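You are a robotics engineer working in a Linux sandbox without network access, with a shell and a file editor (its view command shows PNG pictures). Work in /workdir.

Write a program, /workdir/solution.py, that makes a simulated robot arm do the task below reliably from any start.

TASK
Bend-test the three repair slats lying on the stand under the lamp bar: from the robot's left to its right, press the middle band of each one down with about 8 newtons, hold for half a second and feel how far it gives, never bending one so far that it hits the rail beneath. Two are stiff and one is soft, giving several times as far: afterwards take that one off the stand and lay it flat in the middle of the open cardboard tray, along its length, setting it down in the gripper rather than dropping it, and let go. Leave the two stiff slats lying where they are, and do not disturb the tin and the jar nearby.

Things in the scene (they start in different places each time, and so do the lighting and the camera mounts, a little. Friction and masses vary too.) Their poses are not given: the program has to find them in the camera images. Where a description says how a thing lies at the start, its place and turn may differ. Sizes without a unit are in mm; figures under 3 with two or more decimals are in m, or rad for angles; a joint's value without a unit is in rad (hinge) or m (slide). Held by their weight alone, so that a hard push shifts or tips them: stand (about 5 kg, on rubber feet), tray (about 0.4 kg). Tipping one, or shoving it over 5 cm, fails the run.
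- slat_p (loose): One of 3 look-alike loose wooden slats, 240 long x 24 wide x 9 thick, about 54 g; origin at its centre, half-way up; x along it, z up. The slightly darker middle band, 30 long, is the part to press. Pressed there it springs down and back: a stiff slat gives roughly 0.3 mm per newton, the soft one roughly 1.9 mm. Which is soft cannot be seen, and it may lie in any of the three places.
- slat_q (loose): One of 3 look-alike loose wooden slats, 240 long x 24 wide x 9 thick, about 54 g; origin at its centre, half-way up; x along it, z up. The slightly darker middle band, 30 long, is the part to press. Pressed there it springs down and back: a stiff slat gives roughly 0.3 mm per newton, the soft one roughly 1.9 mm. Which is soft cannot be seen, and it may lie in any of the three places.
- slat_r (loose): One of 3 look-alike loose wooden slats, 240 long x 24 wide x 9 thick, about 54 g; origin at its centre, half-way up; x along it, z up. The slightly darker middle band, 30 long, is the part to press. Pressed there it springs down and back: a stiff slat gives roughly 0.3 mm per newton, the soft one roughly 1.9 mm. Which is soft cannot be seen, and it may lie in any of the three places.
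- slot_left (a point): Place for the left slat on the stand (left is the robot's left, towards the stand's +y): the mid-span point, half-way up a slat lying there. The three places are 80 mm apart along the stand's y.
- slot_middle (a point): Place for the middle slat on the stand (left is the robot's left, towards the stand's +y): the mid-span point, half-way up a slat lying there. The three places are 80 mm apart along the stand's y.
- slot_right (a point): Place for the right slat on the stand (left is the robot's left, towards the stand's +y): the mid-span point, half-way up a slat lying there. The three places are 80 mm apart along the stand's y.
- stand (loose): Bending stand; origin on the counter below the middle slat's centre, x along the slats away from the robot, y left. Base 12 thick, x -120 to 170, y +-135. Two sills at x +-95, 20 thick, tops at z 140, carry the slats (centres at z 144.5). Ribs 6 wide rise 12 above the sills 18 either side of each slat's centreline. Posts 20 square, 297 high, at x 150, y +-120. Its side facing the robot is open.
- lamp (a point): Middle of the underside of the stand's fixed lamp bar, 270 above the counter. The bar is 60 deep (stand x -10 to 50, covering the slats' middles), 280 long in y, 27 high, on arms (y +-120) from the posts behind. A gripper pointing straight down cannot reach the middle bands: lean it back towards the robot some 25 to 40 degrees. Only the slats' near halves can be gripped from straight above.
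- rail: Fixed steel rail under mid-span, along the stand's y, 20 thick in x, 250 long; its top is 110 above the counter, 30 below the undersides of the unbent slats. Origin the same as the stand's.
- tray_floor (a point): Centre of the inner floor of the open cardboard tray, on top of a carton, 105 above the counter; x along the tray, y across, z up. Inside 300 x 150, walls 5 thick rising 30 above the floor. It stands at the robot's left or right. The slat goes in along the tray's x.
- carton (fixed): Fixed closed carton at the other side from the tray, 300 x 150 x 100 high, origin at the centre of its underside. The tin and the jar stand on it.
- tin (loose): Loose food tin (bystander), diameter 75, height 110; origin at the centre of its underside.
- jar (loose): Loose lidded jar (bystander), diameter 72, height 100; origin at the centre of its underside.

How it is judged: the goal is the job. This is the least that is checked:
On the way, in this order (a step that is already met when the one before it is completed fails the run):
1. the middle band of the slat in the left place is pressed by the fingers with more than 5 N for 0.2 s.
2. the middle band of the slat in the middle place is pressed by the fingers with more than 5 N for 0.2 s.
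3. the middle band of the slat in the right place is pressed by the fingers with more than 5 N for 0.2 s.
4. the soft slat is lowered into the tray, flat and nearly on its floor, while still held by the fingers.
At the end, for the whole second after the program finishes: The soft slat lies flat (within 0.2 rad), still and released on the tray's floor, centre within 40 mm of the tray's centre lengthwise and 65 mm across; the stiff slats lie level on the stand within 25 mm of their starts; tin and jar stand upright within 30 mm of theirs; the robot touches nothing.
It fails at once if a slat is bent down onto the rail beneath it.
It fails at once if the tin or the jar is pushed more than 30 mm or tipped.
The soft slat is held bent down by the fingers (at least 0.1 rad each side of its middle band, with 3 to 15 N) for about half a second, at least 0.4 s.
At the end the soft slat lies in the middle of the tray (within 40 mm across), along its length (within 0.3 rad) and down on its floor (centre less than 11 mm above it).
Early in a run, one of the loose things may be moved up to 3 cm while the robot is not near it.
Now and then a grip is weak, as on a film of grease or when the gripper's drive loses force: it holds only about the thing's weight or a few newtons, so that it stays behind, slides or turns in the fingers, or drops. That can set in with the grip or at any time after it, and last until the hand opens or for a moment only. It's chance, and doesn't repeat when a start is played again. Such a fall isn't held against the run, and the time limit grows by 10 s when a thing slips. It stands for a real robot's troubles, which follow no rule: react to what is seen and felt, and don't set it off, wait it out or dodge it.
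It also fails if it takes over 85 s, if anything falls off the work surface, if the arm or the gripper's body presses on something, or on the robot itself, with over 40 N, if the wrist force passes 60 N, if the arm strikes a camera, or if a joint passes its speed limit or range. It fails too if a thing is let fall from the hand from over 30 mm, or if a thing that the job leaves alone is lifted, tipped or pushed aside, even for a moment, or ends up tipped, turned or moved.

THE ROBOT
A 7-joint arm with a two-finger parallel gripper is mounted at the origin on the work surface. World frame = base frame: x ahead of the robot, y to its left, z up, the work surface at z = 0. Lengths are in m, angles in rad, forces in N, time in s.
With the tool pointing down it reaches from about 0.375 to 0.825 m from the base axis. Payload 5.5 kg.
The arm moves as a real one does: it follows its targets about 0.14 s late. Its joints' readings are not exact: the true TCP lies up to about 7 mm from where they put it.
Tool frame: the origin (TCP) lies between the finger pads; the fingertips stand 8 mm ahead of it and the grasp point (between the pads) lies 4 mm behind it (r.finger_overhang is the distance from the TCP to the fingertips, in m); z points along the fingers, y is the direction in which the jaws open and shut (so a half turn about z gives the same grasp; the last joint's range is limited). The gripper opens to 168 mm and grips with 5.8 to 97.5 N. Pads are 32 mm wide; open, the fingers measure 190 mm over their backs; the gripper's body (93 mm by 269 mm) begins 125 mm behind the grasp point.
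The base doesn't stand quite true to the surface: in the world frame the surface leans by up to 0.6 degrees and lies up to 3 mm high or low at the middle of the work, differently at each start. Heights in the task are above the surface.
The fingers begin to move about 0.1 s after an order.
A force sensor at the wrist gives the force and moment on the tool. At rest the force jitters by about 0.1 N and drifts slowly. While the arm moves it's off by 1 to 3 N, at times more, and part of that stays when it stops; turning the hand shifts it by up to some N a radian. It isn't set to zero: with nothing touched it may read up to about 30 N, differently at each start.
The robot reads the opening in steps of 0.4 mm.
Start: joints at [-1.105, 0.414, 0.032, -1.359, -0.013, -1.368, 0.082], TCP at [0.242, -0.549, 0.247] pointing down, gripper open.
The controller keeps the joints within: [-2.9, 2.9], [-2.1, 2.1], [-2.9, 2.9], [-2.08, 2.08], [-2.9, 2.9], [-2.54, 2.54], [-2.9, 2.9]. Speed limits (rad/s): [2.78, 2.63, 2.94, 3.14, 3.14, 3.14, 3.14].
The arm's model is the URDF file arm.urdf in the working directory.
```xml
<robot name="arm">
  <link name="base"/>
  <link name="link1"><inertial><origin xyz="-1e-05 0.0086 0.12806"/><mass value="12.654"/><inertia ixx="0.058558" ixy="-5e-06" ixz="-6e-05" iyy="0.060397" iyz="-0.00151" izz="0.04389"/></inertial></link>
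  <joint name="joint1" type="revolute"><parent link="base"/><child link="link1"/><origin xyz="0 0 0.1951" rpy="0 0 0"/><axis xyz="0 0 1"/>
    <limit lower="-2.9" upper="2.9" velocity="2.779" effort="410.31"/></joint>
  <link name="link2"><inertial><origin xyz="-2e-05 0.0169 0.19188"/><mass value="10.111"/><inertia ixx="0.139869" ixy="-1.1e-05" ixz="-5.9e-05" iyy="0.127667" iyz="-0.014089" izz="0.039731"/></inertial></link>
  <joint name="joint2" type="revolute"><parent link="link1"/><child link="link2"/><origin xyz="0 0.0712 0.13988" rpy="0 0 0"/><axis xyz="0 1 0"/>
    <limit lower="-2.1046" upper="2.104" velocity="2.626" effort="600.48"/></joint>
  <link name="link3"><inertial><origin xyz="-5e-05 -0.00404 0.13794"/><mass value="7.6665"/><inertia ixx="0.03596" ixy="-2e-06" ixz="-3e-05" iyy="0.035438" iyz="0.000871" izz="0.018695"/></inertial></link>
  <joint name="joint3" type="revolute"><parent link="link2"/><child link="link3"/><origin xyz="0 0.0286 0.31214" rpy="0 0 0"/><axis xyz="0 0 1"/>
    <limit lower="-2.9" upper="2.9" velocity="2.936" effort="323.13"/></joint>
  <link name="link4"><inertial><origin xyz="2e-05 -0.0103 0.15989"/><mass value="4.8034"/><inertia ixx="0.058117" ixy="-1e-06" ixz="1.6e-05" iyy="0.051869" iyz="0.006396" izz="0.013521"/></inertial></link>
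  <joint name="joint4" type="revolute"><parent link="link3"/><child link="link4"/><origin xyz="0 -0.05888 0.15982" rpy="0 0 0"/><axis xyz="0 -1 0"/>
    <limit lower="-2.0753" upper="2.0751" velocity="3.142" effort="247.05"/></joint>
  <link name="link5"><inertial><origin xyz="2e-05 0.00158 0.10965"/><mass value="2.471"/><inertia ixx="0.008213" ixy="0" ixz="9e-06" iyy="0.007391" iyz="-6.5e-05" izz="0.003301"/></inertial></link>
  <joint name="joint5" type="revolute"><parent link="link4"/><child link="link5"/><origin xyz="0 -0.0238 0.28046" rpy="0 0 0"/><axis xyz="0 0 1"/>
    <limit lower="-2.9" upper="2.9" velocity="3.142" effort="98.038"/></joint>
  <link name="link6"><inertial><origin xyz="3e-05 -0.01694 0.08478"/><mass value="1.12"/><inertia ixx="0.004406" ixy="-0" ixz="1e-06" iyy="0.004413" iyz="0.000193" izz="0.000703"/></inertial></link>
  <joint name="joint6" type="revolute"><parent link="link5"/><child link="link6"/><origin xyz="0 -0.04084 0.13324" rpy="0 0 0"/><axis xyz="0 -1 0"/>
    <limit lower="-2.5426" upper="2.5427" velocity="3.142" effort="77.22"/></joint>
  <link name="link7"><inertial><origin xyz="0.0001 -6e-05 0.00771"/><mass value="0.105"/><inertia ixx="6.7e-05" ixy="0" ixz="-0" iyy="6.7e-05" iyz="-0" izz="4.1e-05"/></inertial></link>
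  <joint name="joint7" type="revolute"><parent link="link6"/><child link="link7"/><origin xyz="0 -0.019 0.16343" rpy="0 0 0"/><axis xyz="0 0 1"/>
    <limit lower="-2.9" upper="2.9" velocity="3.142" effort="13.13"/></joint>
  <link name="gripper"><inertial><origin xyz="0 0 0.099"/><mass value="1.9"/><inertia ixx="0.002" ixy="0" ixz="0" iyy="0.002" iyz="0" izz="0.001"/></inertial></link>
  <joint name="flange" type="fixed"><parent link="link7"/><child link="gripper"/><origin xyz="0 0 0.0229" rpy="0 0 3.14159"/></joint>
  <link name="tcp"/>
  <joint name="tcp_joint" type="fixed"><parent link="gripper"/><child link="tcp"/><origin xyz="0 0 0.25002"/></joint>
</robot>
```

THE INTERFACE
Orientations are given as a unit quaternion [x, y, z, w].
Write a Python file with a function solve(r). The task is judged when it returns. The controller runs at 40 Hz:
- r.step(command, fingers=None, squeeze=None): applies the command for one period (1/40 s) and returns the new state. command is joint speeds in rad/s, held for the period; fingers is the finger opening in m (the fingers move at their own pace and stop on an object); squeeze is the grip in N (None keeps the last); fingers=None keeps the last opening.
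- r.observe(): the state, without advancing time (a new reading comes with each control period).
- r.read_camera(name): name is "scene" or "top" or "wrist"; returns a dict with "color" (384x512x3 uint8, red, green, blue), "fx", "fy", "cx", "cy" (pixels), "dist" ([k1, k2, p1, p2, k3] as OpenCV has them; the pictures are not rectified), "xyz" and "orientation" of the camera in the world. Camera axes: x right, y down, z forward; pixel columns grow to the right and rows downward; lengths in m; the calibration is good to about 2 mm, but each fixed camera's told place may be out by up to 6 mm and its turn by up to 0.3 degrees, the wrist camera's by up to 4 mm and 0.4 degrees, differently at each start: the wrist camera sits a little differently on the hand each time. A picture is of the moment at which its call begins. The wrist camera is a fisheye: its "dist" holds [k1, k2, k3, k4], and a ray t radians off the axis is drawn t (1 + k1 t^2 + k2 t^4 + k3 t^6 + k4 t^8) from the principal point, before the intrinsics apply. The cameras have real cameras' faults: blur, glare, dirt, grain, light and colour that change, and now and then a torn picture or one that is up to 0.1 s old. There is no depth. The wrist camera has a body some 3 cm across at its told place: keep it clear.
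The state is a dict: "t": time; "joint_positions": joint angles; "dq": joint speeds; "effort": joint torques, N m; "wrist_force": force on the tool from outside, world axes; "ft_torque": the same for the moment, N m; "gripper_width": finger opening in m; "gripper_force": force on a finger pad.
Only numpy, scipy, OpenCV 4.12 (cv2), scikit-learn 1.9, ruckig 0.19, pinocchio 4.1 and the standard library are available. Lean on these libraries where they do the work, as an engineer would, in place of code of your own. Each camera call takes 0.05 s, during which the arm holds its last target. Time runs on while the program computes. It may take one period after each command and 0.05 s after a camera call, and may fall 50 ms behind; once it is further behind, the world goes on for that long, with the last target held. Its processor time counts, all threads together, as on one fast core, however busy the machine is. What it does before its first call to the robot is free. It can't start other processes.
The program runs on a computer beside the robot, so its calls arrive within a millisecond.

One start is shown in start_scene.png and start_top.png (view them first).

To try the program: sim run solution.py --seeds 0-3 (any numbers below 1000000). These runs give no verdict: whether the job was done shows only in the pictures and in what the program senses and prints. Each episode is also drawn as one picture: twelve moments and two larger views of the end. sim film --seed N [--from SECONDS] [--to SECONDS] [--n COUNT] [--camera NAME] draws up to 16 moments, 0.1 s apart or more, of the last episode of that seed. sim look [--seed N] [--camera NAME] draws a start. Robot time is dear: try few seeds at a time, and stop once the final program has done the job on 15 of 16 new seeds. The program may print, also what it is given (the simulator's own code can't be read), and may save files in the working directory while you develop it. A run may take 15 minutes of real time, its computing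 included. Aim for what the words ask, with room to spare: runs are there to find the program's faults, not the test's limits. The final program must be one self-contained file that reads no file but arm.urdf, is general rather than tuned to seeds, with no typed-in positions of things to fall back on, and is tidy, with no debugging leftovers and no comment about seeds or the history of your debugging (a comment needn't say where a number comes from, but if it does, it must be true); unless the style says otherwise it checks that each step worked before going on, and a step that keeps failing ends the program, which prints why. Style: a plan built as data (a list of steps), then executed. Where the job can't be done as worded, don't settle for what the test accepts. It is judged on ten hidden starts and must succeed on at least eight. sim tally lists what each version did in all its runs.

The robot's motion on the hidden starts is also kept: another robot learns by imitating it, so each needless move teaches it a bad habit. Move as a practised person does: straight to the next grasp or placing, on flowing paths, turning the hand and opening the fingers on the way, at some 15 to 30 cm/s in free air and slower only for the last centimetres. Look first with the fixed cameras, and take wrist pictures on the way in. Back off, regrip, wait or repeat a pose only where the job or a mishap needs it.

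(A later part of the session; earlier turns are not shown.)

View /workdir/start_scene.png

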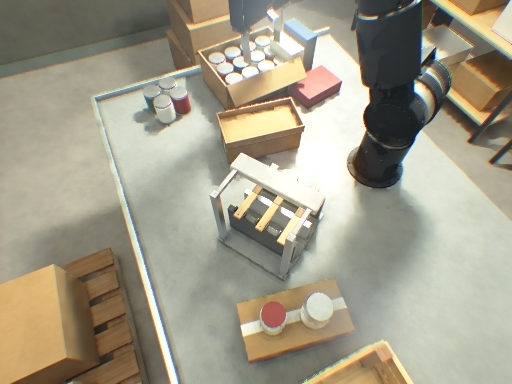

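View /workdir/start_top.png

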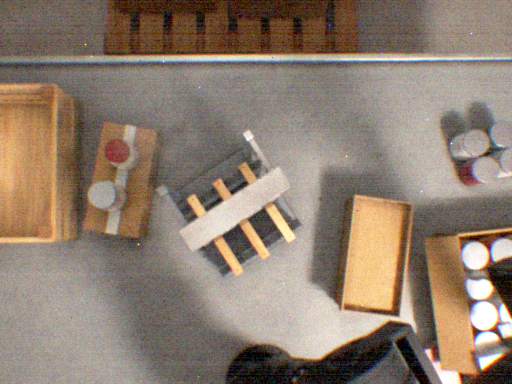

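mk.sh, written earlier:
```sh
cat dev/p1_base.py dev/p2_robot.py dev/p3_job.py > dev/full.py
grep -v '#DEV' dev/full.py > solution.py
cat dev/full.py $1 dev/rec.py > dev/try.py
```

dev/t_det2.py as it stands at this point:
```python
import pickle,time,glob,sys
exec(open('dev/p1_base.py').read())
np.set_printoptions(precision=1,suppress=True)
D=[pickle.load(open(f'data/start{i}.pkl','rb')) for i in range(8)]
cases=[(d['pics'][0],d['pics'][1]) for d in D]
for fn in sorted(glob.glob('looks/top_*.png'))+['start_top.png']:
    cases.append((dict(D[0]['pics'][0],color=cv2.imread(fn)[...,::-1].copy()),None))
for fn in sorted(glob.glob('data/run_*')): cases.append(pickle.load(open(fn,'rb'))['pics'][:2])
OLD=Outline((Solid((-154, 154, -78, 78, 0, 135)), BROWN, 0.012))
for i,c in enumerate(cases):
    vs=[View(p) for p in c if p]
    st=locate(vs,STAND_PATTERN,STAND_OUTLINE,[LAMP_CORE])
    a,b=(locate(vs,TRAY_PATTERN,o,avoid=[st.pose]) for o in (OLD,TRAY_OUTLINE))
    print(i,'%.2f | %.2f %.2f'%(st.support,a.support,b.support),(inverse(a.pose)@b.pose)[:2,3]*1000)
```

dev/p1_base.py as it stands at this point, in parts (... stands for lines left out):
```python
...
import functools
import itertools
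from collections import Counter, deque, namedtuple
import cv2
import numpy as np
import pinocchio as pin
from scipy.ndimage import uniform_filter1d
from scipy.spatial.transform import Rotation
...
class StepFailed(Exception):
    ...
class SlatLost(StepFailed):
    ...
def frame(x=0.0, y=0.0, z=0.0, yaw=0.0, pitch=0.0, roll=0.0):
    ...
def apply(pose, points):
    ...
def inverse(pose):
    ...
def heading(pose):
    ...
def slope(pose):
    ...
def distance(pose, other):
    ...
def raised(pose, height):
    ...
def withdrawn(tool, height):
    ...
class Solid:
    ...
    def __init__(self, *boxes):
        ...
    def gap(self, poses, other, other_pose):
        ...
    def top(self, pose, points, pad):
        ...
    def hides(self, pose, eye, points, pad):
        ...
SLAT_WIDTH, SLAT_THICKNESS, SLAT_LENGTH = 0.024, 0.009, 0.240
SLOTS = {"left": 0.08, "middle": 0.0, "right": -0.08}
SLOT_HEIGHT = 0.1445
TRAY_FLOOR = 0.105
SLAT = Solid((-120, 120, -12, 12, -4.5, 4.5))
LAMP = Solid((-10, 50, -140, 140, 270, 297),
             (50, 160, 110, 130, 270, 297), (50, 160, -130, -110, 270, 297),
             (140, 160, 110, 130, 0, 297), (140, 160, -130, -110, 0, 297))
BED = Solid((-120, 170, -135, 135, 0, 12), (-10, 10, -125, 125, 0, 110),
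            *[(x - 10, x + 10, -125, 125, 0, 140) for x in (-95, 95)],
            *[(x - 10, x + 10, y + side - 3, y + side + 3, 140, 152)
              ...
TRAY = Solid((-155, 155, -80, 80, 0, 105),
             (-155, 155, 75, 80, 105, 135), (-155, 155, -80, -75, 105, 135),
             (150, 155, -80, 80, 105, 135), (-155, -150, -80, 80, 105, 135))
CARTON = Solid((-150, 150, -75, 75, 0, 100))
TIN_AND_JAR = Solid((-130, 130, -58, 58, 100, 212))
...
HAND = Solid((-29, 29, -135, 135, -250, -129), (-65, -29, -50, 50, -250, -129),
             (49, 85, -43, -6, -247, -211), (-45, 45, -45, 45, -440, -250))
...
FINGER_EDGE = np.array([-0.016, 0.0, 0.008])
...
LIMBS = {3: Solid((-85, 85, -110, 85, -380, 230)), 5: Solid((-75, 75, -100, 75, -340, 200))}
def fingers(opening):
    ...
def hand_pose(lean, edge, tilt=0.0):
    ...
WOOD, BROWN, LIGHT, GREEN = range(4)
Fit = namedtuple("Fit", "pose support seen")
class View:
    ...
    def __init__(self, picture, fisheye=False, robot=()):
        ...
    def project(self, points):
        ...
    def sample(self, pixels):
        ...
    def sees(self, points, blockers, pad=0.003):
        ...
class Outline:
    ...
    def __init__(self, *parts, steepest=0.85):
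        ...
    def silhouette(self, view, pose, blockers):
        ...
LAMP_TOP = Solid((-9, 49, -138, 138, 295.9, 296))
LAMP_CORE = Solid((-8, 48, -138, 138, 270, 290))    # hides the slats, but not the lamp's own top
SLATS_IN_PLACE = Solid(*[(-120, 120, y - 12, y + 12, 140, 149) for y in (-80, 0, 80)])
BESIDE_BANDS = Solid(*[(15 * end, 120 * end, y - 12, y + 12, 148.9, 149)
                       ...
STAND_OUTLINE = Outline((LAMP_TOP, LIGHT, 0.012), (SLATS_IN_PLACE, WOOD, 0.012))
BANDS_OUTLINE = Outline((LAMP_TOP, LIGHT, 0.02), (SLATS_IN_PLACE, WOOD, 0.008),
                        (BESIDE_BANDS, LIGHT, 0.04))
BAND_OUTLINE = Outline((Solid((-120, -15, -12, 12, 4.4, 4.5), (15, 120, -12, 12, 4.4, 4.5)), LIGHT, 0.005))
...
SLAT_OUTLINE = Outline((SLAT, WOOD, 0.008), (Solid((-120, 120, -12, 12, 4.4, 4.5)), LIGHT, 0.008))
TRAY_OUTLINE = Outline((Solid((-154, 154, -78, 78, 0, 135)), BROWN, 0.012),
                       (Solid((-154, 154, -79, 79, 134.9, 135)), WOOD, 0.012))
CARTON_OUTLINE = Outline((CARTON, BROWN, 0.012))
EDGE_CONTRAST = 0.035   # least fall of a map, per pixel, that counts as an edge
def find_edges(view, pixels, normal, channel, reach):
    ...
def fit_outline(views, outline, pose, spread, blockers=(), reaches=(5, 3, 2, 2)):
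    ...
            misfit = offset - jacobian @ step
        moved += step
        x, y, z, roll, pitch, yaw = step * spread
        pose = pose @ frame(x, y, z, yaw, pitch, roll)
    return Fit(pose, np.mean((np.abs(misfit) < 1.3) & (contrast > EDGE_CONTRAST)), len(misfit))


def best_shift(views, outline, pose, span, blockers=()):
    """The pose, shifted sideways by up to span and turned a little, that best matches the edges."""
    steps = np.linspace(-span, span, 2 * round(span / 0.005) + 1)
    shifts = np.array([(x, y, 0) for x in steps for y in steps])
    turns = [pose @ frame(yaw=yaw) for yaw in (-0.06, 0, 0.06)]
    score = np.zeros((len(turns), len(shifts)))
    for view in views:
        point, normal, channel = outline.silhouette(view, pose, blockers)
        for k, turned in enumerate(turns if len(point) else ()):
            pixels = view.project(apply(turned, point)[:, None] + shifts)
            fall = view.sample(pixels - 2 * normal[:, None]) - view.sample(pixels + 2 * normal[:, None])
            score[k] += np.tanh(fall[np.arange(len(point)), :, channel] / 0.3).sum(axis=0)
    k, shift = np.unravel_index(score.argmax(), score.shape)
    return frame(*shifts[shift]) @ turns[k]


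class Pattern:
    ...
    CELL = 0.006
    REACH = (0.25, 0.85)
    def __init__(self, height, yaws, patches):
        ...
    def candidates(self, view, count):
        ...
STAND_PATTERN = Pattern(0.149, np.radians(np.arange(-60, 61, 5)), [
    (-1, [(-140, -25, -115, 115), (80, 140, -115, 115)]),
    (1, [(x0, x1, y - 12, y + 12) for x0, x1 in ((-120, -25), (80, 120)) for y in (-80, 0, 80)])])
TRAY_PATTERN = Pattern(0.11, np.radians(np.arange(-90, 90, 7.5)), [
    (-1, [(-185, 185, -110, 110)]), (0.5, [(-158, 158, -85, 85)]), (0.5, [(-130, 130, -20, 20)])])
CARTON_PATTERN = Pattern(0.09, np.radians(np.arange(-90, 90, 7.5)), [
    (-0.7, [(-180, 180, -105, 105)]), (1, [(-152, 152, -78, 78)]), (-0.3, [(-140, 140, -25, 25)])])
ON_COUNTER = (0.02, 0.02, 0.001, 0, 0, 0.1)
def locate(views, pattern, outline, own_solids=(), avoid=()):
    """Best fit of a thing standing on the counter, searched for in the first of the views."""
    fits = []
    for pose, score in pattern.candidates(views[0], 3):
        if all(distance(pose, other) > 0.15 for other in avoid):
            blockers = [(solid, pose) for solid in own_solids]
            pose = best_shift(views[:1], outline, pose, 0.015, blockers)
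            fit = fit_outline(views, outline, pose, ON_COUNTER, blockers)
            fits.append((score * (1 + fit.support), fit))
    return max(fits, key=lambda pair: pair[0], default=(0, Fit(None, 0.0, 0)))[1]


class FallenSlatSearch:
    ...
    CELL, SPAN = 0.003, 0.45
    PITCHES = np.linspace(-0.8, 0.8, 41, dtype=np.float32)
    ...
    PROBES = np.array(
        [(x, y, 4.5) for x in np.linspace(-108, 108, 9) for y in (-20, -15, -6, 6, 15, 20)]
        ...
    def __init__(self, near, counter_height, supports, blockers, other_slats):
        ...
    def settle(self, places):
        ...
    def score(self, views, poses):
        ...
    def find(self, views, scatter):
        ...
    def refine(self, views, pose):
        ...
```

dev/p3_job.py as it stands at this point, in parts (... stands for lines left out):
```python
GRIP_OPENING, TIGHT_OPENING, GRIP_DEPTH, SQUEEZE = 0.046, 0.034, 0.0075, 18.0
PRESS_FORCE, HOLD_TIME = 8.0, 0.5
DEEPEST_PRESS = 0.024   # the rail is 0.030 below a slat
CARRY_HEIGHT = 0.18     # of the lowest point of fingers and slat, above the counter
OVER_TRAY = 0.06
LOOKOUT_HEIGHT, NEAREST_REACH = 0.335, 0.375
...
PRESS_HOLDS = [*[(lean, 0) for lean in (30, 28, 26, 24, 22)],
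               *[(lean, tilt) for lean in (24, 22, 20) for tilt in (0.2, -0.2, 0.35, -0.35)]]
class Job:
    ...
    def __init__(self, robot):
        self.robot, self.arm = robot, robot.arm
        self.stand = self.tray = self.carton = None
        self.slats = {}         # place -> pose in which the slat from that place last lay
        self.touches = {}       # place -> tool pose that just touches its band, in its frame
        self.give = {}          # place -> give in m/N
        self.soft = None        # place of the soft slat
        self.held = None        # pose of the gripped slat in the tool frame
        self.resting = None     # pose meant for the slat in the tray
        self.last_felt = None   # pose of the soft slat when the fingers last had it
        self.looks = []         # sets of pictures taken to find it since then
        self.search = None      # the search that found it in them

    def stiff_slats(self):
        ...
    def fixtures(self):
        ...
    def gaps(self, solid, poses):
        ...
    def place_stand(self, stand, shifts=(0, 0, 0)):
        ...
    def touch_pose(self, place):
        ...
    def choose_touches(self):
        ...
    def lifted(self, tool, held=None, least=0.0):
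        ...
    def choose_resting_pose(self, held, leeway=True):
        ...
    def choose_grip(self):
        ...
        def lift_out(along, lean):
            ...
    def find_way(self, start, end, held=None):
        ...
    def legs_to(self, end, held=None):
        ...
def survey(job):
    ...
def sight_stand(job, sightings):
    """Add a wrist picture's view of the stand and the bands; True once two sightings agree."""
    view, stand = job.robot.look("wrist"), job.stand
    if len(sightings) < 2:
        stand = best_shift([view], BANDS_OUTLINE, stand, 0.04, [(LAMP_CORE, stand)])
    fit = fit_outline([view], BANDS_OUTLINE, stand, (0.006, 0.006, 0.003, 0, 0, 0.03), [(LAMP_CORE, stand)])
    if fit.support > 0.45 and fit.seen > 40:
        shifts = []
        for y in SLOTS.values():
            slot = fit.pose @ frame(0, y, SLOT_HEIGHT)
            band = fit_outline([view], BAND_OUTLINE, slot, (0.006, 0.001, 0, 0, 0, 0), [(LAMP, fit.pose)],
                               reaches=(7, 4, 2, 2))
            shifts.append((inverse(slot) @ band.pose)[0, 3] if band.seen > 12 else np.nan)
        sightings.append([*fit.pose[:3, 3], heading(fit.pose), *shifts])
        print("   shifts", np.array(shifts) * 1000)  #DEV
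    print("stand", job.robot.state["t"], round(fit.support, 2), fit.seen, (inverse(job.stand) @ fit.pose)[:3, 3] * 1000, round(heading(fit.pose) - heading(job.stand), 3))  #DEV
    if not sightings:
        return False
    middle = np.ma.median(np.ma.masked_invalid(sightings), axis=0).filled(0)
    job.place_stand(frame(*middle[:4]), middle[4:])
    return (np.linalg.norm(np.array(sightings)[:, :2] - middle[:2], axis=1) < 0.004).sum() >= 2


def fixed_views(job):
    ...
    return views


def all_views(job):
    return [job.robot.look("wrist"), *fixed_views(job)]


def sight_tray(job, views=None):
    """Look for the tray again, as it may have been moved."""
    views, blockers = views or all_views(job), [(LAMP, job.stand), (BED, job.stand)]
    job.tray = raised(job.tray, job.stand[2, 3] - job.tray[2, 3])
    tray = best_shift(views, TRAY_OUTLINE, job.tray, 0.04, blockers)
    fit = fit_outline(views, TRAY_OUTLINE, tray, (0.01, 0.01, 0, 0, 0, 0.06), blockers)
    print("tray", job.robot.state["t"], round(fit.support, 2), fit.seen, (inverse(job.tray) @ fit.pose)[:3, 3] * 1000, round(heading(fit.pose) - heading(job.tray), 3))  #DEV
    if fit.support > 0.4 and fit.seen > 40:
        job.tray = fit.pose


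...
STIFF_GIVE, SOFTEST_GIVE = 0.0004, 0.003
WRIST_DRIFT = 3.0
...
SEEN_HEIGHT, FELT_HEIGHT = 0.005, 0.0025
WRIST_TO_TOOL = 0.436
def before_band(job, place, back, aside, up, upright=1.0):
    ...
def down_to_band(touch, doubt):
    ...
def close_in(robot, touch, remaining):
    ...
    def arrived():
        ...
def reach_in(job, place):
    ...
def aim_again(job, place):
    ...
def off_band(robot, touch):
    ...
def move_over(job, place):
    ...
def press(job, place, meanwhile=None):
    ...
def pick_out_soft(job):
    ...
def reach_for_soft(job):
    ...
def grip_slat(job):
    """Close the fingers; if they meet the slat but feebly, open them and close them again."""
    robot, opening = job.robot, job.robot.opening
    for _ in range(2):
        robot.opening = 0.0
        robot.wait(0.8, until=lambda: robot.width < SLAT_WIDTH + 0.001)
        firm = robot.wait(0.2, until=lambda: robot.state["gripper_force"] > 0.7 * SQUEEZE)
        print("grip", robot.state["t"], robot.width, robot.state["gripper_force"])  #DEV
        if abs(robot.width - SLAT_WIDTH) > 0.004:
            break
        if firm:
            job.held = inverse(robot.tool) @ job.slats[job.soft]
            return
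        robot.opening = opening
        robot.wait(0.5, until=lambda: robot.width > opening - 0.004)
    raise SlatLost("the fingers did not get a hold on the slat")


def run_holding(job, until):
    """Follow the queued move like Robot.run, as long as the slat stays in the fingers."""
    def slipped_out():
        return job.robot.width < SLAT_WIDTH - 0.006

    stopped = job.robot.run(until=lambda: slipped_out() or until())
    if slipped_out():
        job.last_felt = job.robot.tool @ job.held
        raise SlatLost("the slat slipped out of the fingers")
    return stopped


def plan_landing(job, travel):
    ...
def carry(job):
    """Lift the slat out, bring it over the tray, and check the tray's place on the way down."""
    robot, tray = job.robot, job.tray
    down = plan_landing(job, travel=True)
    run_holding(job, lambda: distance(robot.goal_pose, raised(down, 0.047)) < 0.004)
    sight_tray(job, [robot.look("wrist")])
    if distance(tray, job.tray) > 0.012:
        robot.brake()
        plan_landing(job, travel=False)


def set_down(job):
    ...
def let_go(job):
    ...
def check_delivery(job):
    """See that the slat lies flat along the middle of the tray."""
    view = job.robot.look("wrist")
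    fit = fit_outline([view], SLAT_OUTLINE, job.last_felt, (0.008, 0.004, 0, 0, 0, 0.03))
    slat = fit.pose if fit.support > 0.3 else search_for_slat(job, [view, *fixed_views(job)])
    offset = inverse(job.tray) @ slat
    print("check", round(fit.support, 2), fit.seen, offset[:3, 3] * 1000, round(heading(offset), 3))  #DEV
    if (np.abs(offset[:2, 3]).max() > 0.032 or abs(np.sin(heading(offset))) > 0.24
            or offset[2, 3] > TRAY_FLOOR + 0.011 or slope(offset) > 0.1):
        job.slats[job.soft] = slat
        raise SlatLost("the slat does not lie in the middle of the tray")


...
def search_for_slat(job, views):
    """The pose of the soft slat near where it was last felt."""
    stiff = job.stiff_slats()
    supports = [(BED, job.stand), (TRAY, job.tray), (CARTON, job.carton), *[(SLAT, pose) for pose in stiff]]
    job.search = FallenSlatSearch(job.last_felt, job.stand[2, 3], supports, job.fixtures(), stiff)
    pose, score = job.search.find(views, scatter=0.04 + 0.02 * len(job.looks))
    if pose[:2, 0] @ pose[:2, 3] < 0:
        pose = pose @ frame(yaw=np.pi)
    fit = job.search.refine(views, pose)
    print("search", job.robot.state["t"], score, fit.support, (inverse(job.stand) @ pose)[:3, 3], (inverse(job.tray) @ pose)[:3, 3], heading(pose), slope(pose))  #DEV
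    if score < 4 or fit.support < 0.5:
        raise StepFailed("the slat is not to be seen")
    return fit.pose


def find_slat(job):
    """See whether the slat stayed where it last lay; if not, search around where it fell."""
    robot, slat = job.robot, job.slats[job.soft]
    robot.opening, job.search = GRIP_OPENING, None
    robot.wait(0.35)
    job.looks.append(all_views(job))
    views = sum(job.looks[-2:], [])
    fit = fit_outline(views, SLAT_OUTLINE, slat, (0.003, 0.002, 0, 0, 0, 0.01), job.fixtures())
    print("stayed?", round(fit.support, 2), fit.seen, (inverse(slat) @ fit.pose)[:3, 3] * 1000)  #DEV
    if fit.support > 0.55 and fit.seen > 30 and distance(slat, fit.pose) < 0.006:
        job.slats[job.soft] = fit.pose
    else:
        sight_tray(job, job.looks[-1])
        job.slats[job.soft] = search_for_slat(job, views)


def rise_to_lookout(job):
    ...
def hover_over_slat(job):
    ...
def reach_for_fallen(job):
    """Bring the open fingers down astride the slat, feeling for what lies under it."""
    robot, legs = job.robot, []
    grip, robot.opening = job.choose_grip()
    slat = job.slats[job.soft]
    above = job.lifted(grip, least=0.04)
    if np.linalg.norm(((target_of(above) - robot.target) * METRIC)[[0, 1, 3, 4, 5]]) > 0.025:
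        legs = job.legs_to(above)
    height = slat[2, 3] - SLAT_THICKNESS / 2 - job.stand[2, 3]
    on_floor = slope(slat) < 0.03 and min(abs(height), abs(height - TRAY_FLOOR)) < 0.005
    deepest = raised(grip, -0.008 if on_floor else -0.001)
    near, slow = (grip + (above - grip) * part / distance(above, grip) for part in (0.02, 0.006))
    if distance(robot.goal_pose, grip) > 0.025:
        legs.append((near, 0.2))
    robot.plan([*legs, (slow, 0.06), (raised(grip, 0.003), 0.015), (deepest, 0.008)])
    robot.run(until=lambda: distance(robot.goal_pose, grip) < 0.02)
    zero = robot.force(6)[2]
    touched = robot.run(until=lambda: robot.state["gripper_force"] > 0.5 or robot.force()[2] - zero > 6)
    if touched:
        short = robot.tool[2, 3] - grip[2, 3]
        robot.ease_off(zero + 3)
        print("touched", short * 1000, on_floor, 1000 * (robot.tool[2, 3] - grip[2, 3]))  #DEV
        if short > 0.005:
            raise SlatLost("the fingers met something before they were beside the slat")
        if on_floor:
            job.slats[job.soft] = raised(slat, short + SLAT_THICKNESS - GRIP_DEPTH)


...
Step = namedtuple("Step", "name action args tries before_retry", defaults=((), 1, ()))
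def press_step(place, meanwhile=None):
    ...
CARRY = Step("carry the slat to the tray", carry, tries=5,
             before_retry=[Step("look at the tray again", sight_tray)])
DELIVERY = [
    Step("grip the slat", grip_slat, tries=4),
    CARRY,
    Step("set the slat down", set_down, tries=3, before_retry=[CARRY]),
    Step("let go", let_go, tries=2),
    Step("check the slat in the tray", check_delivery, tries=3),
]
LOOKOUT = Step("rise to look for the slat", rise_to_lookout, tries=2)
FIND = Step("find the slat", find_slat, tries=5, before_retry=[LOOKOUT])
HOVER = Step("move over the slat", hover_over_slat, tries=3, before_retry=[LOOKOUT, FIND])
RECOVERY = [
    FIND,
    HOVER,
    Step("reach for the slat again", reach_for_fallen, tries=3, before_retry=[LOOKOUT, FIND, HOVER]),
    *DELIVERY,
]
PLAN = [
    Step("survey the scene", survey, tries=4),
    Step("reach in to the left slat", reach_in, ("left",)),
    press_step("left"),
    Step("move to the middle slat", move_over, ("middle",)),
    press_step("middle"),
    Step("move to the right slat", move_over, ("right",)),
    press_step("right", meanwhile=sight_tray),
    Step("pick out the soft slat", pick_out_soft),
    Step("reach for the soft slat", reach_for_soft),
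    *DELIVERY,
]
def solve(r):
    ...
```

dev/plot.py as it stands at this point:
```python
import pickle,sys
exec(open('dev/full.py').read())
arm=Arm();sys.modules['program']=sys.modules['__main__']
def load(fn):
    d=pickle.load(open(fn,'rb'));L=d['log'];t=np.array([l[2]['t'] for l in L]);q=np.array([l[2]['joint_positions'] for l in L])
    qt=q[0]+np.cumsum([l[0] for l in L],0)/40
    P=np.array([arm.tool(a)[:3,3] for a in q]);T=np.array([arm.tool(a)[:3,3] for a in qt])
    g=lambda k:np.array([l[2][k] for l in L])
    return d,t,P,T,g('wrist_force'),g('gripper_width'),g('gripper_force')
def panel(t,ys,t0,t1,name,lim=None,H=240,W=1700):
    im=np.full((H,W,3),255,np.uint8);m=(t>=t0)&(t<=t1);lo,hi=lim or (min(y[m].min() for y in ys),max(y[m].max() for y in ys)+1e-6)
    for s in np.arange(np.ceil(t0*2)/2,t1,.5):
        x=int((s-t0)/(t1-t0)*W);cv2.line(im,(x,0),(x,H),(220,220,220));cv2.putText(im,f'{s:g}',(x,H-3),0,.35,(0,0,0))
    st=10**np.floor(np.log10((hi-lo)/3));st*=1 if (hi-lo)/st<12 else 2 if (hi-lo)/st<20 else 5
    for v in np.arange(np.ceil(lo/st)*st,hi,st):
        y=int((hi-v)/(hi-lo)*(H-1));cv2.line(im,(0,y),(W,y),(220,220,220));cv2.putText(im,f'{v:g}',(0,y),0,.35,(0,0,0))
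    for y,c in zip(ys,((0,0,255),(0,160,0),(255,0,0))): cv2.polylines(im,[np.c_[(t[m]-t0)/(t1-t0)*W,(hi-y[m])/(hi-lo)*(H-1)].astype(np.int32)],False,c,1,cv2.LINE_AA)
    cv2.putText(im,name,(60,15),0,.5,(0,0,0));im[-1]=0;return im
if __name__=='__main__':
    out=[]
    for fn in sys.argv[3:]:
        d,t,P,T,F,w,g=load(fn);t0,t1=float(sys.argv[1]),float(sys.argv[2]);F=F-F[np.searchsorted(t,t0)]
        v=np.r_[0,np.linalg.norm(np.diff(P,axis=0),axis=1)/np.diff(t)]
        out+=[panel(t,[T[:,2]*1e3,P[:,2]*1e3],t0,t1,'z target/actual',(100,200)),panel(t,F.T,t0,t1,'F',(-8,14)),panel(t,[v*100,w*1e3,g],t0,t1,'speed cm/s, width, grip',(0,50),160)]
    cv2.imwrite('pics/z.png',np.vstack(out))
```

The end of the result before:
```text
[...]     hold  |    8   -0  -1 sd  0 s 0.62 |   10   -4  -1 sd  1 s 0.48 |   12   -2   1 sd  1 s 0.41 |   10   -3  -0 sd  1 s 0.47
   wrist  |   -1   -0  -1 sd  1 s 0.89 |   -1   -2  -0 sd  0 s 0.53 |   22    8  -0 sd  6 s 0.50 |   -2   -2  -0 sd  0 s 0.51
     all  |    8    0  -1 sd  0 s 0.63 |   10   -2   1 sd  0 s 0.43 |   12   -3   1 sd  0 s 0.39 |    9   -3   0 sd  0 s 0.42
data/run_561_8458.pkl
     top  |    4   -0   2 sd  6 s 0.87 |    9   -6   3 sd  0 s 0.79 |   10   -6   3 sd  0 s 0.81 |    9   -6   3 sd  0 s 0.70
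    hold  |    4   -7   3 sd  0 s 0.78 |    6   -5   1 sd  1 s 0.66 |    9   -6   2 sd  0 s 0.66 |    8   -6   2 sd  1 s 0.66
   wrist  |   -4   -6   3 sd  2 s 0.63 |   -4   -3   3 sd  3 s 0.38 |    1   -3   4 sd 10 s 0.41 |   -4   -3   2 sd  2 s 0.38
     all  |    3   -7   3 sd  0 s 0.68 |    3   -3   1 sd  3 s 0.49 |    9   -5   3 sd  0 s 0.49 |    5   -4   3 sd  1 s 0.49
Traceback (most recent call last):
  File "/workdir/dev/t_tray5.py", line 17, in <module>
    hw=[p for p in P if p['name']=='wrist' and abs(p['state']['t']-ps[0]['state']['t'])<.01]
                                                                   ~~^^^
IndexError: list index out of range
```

```bash
cd /workdir && python3 - <<'E'
s=open('dev/p1_base.py').read()
s=s.replace('''def best_shift(views, outline, pose, span, blockers=()):
    """The pose, shifted sideways by up to span and turned a little, that best matches the edges."""
    steps = np.linspace(-span, span, 2 * round(span / 0.005) + 1)
    shifts = np.array([(x, y, 0) for x in steps for y in steps])
''','''def best_shift(views, outline, pose, spans, blockers=()):
    """The pose, shifted by up to spans in its x and y and turned a little, that best meets the edges."""
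    steps = [np.linspace(-span, span, 2 * round(span / 0.005) + 1) for span in spans]
    shifts = np.array(list(itertools.product(*steps, [0]))) @ pose[:3, :3].T
''').replace("outline, pose, 0.015, blockers","outline, pose, (0.015, 0.015), blockers")
open('dev/p1_base.py','w').write(s)
s=open('dev/p3_job.py').read()
s=s.replace("BANDS_OUTLINE, stand, 0.04,","BANDS_OUTLINE, stand, (0.04, 0.04),")
s=s.replace('''def sight_tray(job, views=None):
    """Look for the tray again, as it may have been moved."""''','''def sight_tray(job, views=None, lengthwise=0.04):
    """Look for the tray again, as it may have been moved; along it by up to `lengthwise`."""''')
s=s.replace("job.tray, 0.04, blockers)","job.tray, (lengthwise, 0.04), blockers)").replace("tray, (0.01, 0.01, 0, 0, 0, 0.06), blockers)","tray, (lengthwise / 4, 0.01, 0, 0, 0, 0.06), blockers)")
s=s.replace('''    sight_tray(job, [robot.look("wrist")])
''','''    # From here the tray's sides show well, but of its ends only one, behind the slat.
    sight_tray(job, [robot.look("wrist")], lengthwise=0.005)
''')
s=s.replace('''        self.looks = [] ''','''        self.stayed = False     # whether it may still lie where it last lay
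        self.looks = [] ''')
s=s.replace('''        if abs(robot.width - SLAT_WIDTH) > 0.004:
            break
''','''        job.stayed = abs(robot.width - SLAT_WIDTH) < 0.004
        if not job.stayed:
            break
''')
s=s.replace('''        job.last_felt = job.robot.tool @ job.held
        raise''','''        job.last_felt = job.robot.tool @ job.held
        job.stayed = distance(job.last_felt, job.slats[job.soft]) < 0.07
        raise''')
s=s.replace('''        job.slats[job.soft] = slat
        raise SlatLost("the slat does not lie''','''        job.slats[job.soft], job.stayed = slat, True
        raise SlatLost("the slat does not lie''')
s=s.replace('''        if short > 0.005:
''','''        if short > 0.005:
            job.stayed = False
''')
s=s.replace("    if fit.support > 0.55 and fit.seen > 30 and distance(slat, fit.pose) < 0.006:","    if job.stayed and fit.support > 0.55 and fit.seen > 30 and distance(slat, fit.pose) < 0.006:")
s=s.replace("if score < 4 or fit.support < 0.5:","if score < 4 or fit.support < 0.45:")
open('dev/p3_job.py','w').write(s)
E
sh dev/mk.sh; sim run dev/try.py --seeds 100-105 | grep -v 'shifts\|stand [0-9]\|pads'
```

```text
seed 100: ran (18.02 s, 0.15 s of it while the program computed)
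  peaks (forces smoothed over 0.04 s; joint_speed as a share of its limit): {'wrist_N': 9.85, 'joint_speed': 0.53}
  printed:
    survey [0.687 0.442 0.851] [0.54  0.111] [0.488 0.374] [ 0.542 -0.322]
    press left 6.175 [ 2.704  1.684  7.993  7.993  8.562 21.615]
    press middle 8.625 [0.455 0.213 7.983 7.983 7.752 3.63 ]
    tray 10.55 0.62 330 [12.905 33.081  0.   ] 0.073
    press right 10.85 [0.455 0.112 8.103 8.102 7.96  3.688]
    give in mm/N: left 2.70, middle 0.45, right 0.46
    grip 12.775 0.022997 18.041235675308087
    tray 14.075 0.69 72 [-4.407  0.036  0.   ] -0.033
    down 15.675 0.011948129892219717
    check 0.58 65 [  2.245  -0.083 109.38 ] 0.026
    Done: the left slat was the soft one and lies in the tray.
    data/run_543_20703.pkl [30.126 -0.036] [ 0.543  0.118 -0.002] -0.06270233319788274
seed 101: ran (18.45 s, 0.15 s of it while the program computed)
  peaks (forces smoothed over 0.04 s; joint_speed as a share of its limit): {'wrist_N': 15.23, 'joint_speed': 0.54}
  printed:
    survey [0.825 0.545 0.824] [ 0.586 -0.013] [ 0.39  -0.319] [0.36  0.246]
    press left 5.875 [ 0.456 -5.02   8.069  8.068  9.055  3.678]
    press middle 8.5 [ 2.755  0.034  7.99   7.963  7.45  21.936]
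    tray 10.625 0.66 193 [-29.595  20.124   0.   ] -0.018
    press right 10.9 [0.461 0.219 8.073 8.072 7.355 3.722]
    give in mm/N: left 0.46, middle 2.75, right 0.46
    grip 12.45 0.023374 18.02664979513338
    tray 14.275 0.65 74 [ -2.115 -11.979   0.   ] 0.02
    down 16.1 -0.9731334614129783
    check 0.56 62 [  0.579  -1.641 108.525] -0.004
    Done: the middle slat was the soft one and lies in the tray.
    data/run_584_20703.pkl [30.  0.] [ 0.584 -0.01  -0.003] -0.3070250018909273
seed 102: ran (17.8 s, 0.15 s of it while the program computed)
  peaks (forces smoothed over 0.04 s; joint_speed as a share of its limit): {'wrist_N': 15.45, 'joint_speed': 0.55}
  printed:
    survey [0.73  0.593 0.797] [0.597 0.061] [ 0.445 -0.304] [0.439 0.358]
    press left 5.55 [0.457 2.48  8.204 8.203 8.512 3.75 ]
    press middle 7.85 [ 0.452 -0.38   7.88   7.88   7.97   3.56 ]
    tray 10.25 0.56 284 [-26.618  -0.696   0.   ] 0.023
    press right 10.525 [ 2.744 -0.473  7.925  7.852  7.537 21.546]
    give in mm/N: left 0.46, middle 0.45, right 2.74
    grip 11.875 0.023374 18.01927775144577
    tray 13.525 0.96 68 [ -2.048 -18.004   0.   ] -0.025
    down 15.45 -1.6002466230899821
    check 0.98 58 [ -3.254  -2.072 107.898] -0.0
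    Done: the right slat was the soft one and lies in the tray.
    data/run_592_20704.pkl [30.  0.] [ 0.592  0.058 -0.004] -0.23735190626725536
seed 103: ran (17.82 s, 0.15 s of it while the program computed)
  peaks (forces smoothed over 0.04 s; joint_speed as a share of its limit): {'wrist_N': 9.01, 'joint_speed': 0.51}
  printed:
    survey [0.697 0.712 0.878] [0.574 0.099] [0.588 0.368] [ 0.527 -0.283]
    press left 5.9 [ 0.456 -1.697  8.098  8.098  8.775  3.694]
    press middle 8.525 [ 2.702 -0.121  7.961  7.94   7.732 21.452]
    tray 10.65 0.71 314 [-10.75   -7.582   0.   ] 0.008
    press right 10.925 [0.456 0.02  8.168 8.161 7.502 3.724]
    give in mm/N: left 0.46, middle 2.70, right 0.46
    grip 12.475 0.023374 18.024727281801916
    tray 13.975 0.88 72 [-3.811  1.331  0.   ] -0.03
    down 15.475 0.15447291012102293
    check 0.57 65 [  3.318  -3.028 109.626] 0.03
    Done: the middle slat was the soft one and lies in the tray.
    data/run_576_20704.pkl [30.  0.] [ 0.576  0.094 -0.004] 0.03584366716796536
seed 104: ran (17.74 s, 0.17 s of it while the program computed)
  peaks (forces smoothed over 0.04 s; joint_speed as a share of its limit): {'wrist_N': 10.71, 'joint_speed': 0.63}
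  printed:
    survey [0.662 0.686 0.946] [0.543 0.   ] [0.419 0.353] [ 0.542 -0.305]
    press left 5.7917 [ 0.455 -3.736  8.067  8.067  9.17   3.67 ]
    press middle 8.0667 [ 0.455 -0.16   7.951  7.951  7.574  3.617]
    tray 10.4167 0.65 251 [-16.015 -10.05    0.   ] -0.022
    press right 10.7167 [ 2.742 -0.254  7.881  7.828  7.588 21.464]
    give in mm/N: left 0.46, middle 0.45, right 2.74
    grip 12.0667 0.023374 18.016342026421626
    tray 14.1417 0.74 68 [ 0.211 -2.1    0.   ] 0.014
    down 15.3917 2.488272076288572
    check 0.79 62 [ -1.721   1.492 112.224] -0.027
    Done: the right slat was the soft one and lies in the tray.
    data/run_547_20725.pkl [30. -0.] [ 0.547 -0.001 -0.003] -0.30133783143182014
seed 105: ran (18.78 s, 0.16 s of it while the program computed)
  peaks (forces smoothed over 0.04 s; joint_speed as a share of its limit): {'wrist_N': 20.54, 'joint_speed': 0.56}
  printed:
    survey [0.506 0.551 0.919] [0.542 0.072] [ 0.517 -0.274] [0.417 0.387]
    press left 6.2833 [ 2.708 -1.823  7.953  7.934  8.126 21.482]
    press middle 8.7083 [0.453 0.391 7.987 7.986 7.113 3.622]
    tray 10.6083 0.82 311 [ 6.668 18.77   0.   ] 0.005
    press right 10.8833 [0.459 0.283 8.334 8.333 8.018 3.823]
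    give in mm/N: left 2.71, middle 0.45, right 0.46
    grip 12.8083 0.023374 18.024131171114277
    tray 14.8083 0.93 76 [ 2.382 -0.962  0.   ] -0.002
    down 16.4333 0.11414055294001191
    check 0.51 57 [ -4.014  -0.093 109.324] 0.003
    Done: the left slat was the soft one and lies in the tray.
    data/run_538_20727.pkl [30.052 -0.038] [0.538 0.065 0.001] -0.2238815009503722
seed 100 drawn, picture: /workdir/pics/film_39_100.png
seed 101 drawn, picture: /workdir/pics/film_39_101.png
seed 102 drawn, picture: /workdir/pics/film_39_102.png
seed 103 drawn, picture: /workdir/pics/film_39_103.png
seed 104 drawn, picture: /workdir/pics/film_39_104.png
seed 105 drawn, picture: /workdir/pics/film_39_105.png
6 run
```

```bash
cd /workdir && python3 dev/plot.py 3.5 18 data/run_538_20727.pkl data/run_592_20704.pkl; sim tally | tail -22; python3 - <<'E'
import cv2,numpy as np
ims=[cv2.imread(f'pics/film_39_{s}.png')[675:] for s in range(100,106)]
cv2.imwrite('pics/t.png',cv2.resize(np.vstack([np.hstack(ims[i:i+2]) for i in (0,2,4)]),None,fx=.8,fy=.8,interpolation=cv2.INTER_AREA))
E
```

View /workdir/pics/z.png

View /workdir/pics/t.png

```text
versions 1-8: 22 runs
version 9, dev/try.py: 1 runs, on seeds 29; peak wrist force 17 N, highest fall 21 mm, largest shift of a thing to be left alone 7 mm
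version 10, dev/try.py: 1 runs, on seeds 10; peak wrist force 31 N, highest fall 92 mm, largest shift of a thing to be left alone 4 mm
version 11, dev/try.py: 1 runs, on seeds 11; peak wrist force 24 N, highest fall 31 mm, largest shift of a thing to be left alone 5 mm
version 12, dev/try.py: 1 runs, on seeds 12; peak wrist force 20 N, highest fall 63 mm, largest shift of a thing to be left alone 4 mm
version 13, dev/try.py: 1 runs, on seeds 10; peak wrist force 10 N, highest fall 94 mm, largest shift of a thing to be left alone 4 mm
version 14, dev/try.py: 1 runs, on seeds 12; peak wrist force 16 N, highest fall 67 mm, largest shift of a thing to be left alone 4 mm
version 15, dev/try.py: 1 runs, on seeds 13; peak wrist force 9 N, highest fall 11 mm, largest shift of a thing to be left alone 5 mm
version 16, dev/try.py: 1 runs, on seeds 13; peak wrist force 9 N, highest fall 15 mm, largest shift of a thing to be left alone 5 mm
version 17, dev/try.py: 1 runs, on seeds 14; peak wrist force 24 N, highest fall 21 mm, largest shift of a thing to be left alone 3 mm
version 18, dev/try.py: 1 runs, on seeds 15; peak wrist force 9 N, highest fall 37 mm, largest shift of a thing to be left alone 6 mm
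version 19, dev/try.py: 1 runs, on seeds 16; peak wrist force 10 N, highest fall 61 mm, largest shift of a thing to be left alone 4 mm
version 20, dev/try.py: 6 runs, on seeds 100-105; peak wrist force 20 N, highest fall 0 mm, largest shift of a thing to be left alone 6 mm
The program as it stands hasn't run.
```

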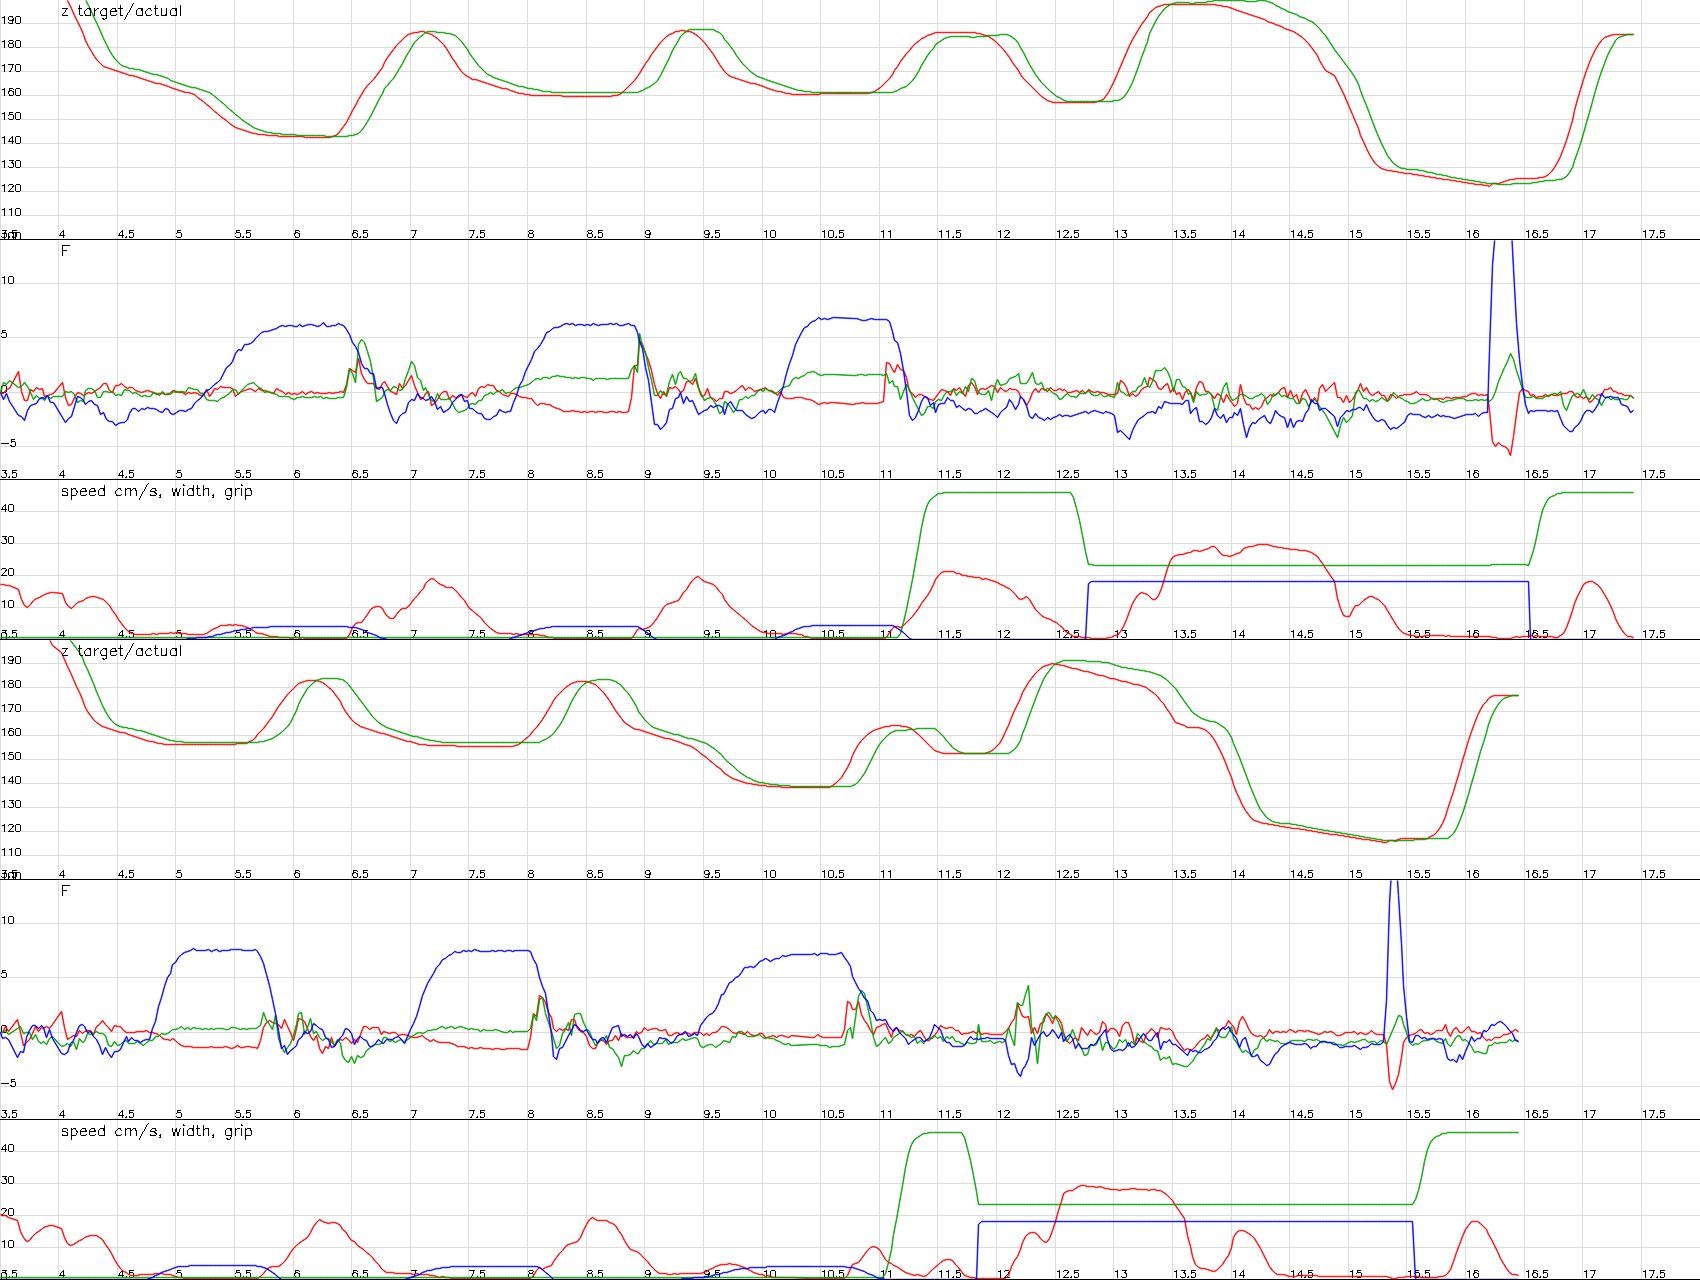

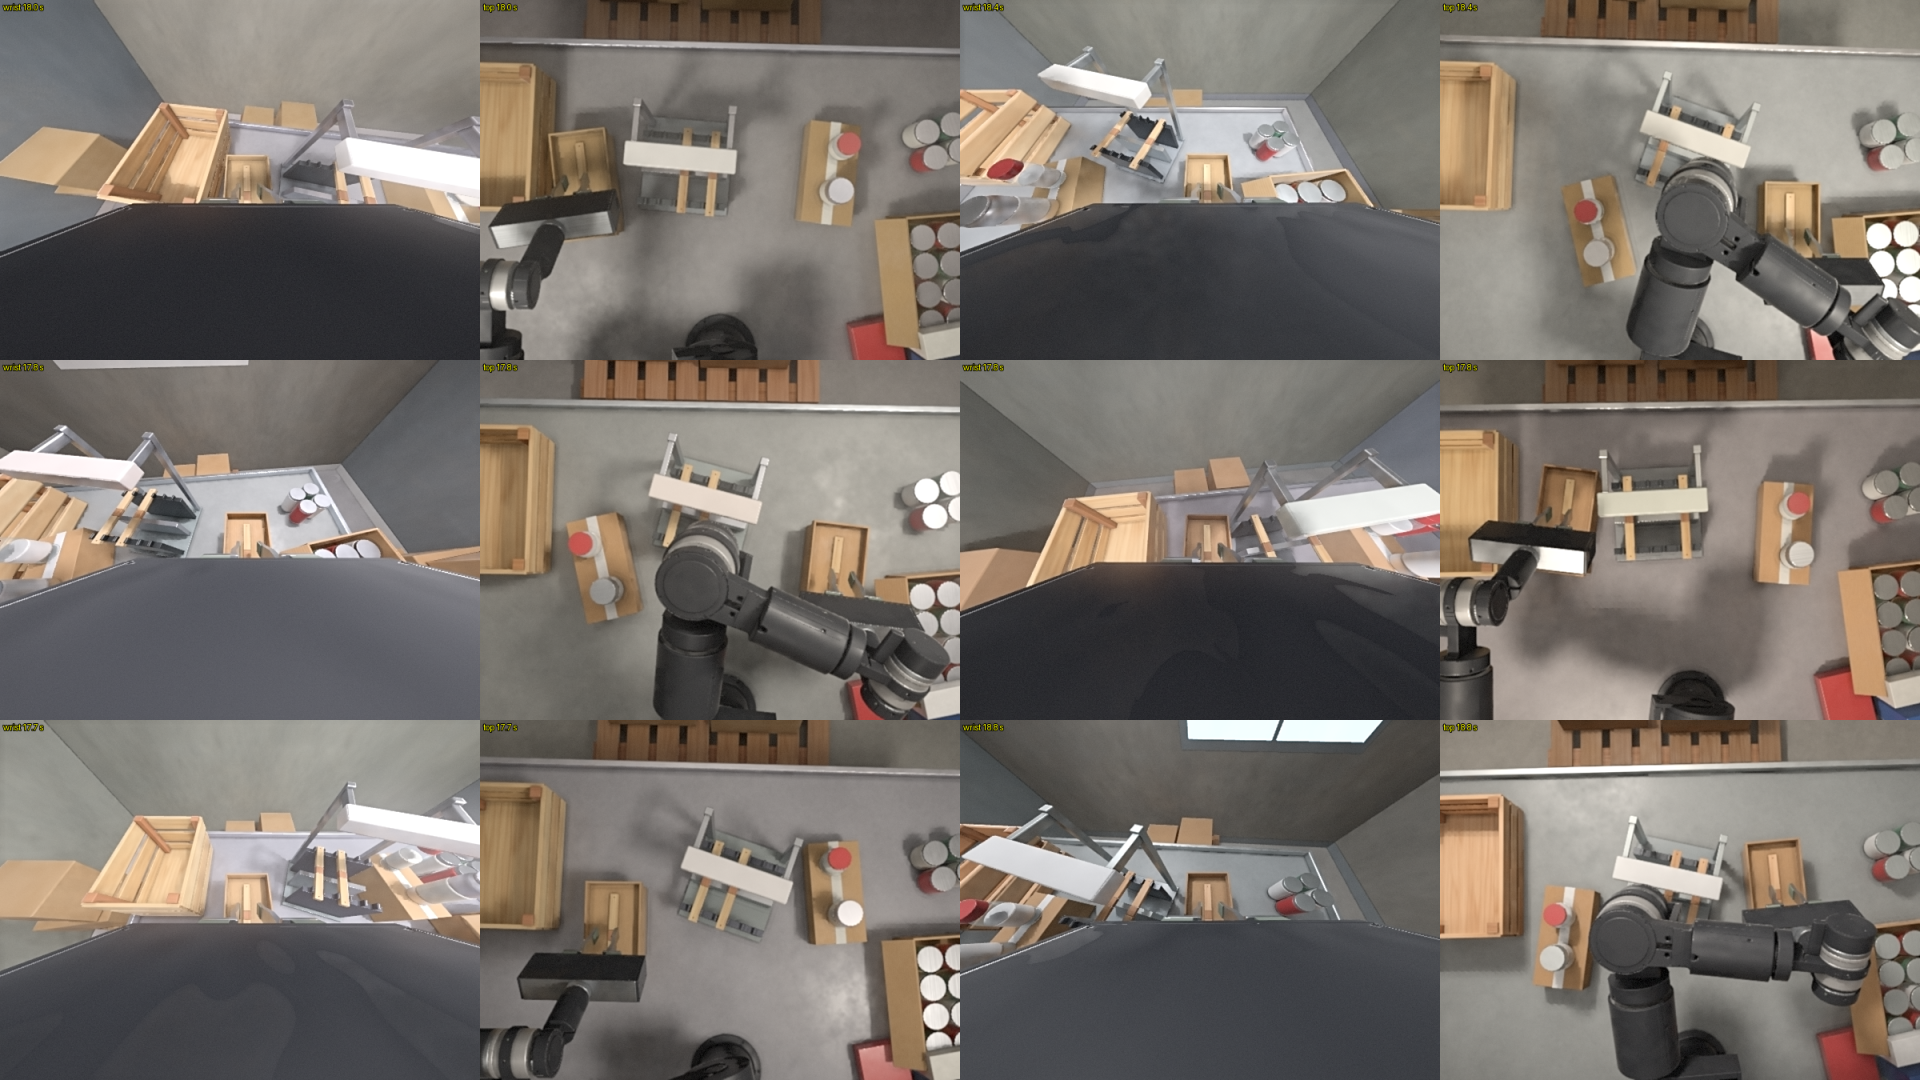

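```bash
cd /workdir && cat > /tmp/b.py <<'E'
import sys;fns=sys.argv[1:];sys.argv=sys.argv[:1]
exec(open('dev/plot.py').read().split("if __name__")[0])
np.set_printoptions(precision=1,suppress=True,linewidth=200)
for fn in fns:
    d,t,P,T,F,w,g=load(fn);R=d['job']['stand'][:3,:3]
    on=(g>0.2)&(w<0.005); e=np.flatnonzero(np.diff(on.astype(int)))
    for a,b in zip(e[::2],e[1::2]):
        if b-a<10: continue
        pk=a+np.flatnonzero(g[a:b]>3.7)[-1]
        print(fn[9:12],'press drift',(P[pk]-P[a])@R*1000,'lift',(P[b+1]-P[pk])@R*1000,'target',(T[b-5]-T[pk-6])@R*1000,'t>7N %.2f t>5N %.2f'%(np.ptp(t[a:b][g[a:b]>3.5]),np.ptp(t[a:b][g[a:b]>2.5])))
E
python3 /tmp/b.py data/run_5*_207??.pkl
```

```text
538 press drift [ -0.4  -0.6 -20.4] lift [-1.9 -1.9 17.9] target [-0.   0.  19.6] t>7N 0.85 t>5N 1.10
538 press drift [ 1.  -2.7 -3.6] lift [-3.9 -1.9  3.6] target [-0.8 -0.   7.2] t>7N 0.80 t>5N 0.93
538 press drift [-1.5 -2.4 -3.7] lift [-2.3 -0.4  1.6] target [-0.3 -0.   3.4] t>7N 0.80 t>5N 0.88
543 press drift [  0.2  -1.1 -20.8] lift [-2.5 -1.3 19.3] target [-0.  -0.  21.4] t>7N 0.85 t>5N 1.10
543 press drift [ 0.9 -2.8 -3.5] lift [-4.  -1.6  3.5] target [-0.8 -0.   7.2] t>7N 0.80 t>5N 0.93
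543 press drift [-1.4 -2.2 -3.8] lift [-3.  -0.3  2.3] target [-0.6 -0.   4.8] t>7N 0.80 t>5N 0.95
547 press drift [-1.6 -2.3 -3.7] lift [-3.  -1.2  4. ] target [-0.8 -0.   5.9] t>7N 0.83 t>5N 0.95
547 press drift [ 0.2 -3.6 -3.6] lift [-3.5 -0.7  3.4] target [-0.8 -0.   6.4] t>7N 0.80 t>5N 0.92
547 press drift [  0.3  -1.7 -20.6] lift [-2.8 -0.9 18.8] target [-0.  -0.  21.1] t>7N 0.85 t>5N 1.10
576 press drift [-1.9 -1.2 -4. ] lift [-3.1 -1.1  4. ] target [-0.9 -0.   6.1] t>7N 0.83 t>5N 0.92
576 press drift [  0.1  -1.9 -20.5] lift [-2.2 -1.  17.9] target [-0.   0.  19.7] t>7N 0.85 t>5N 1.10
576 press drift [-0.5 -1.6 -3.5] lift [-3.9 -0.7  2.6] target [-0.6 -0.   5.6] t>7N 0.78 t>5N 0.92
584 press drift [-1.6 -3.2 -3.5] lift [-2.3 -0.6  3.7] target [-0.7  0.   4.8] t>7N 0.83 t>5N 0.92
584 press drift [  1.1  -2.1 -20.9] lift [-3.  -1.4 18.9] target [-0.  -0.  21.8] t>7N 0.82 t>5N 1.07
584 press drift [-0.4 -1.6 -3.8] lift [-3.7 -1.   2.5] target [-0.5 -0.   5.6] t>7N 0.80 t>5N 0.93
592 press drift [ 0.5 -0.4 -3.5] lift [-1.2 -4.3  3.9] target [-0.5 -0.   6.3] t>7N 0.75 t>5N 0.88
592 press drift [ 0.8 -2.3 -3.5] lift [-2.8 -3.   4. ] target [-0.8 -0.   7.1] t>7N 0.80 t>5N 0.97
592 press drift [  0.   -1.5 -20.7] lift [-2.  -0.6 19.4] target [-0.  -0.  20.9] t>7N 0.85 t>5N 1.10
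```

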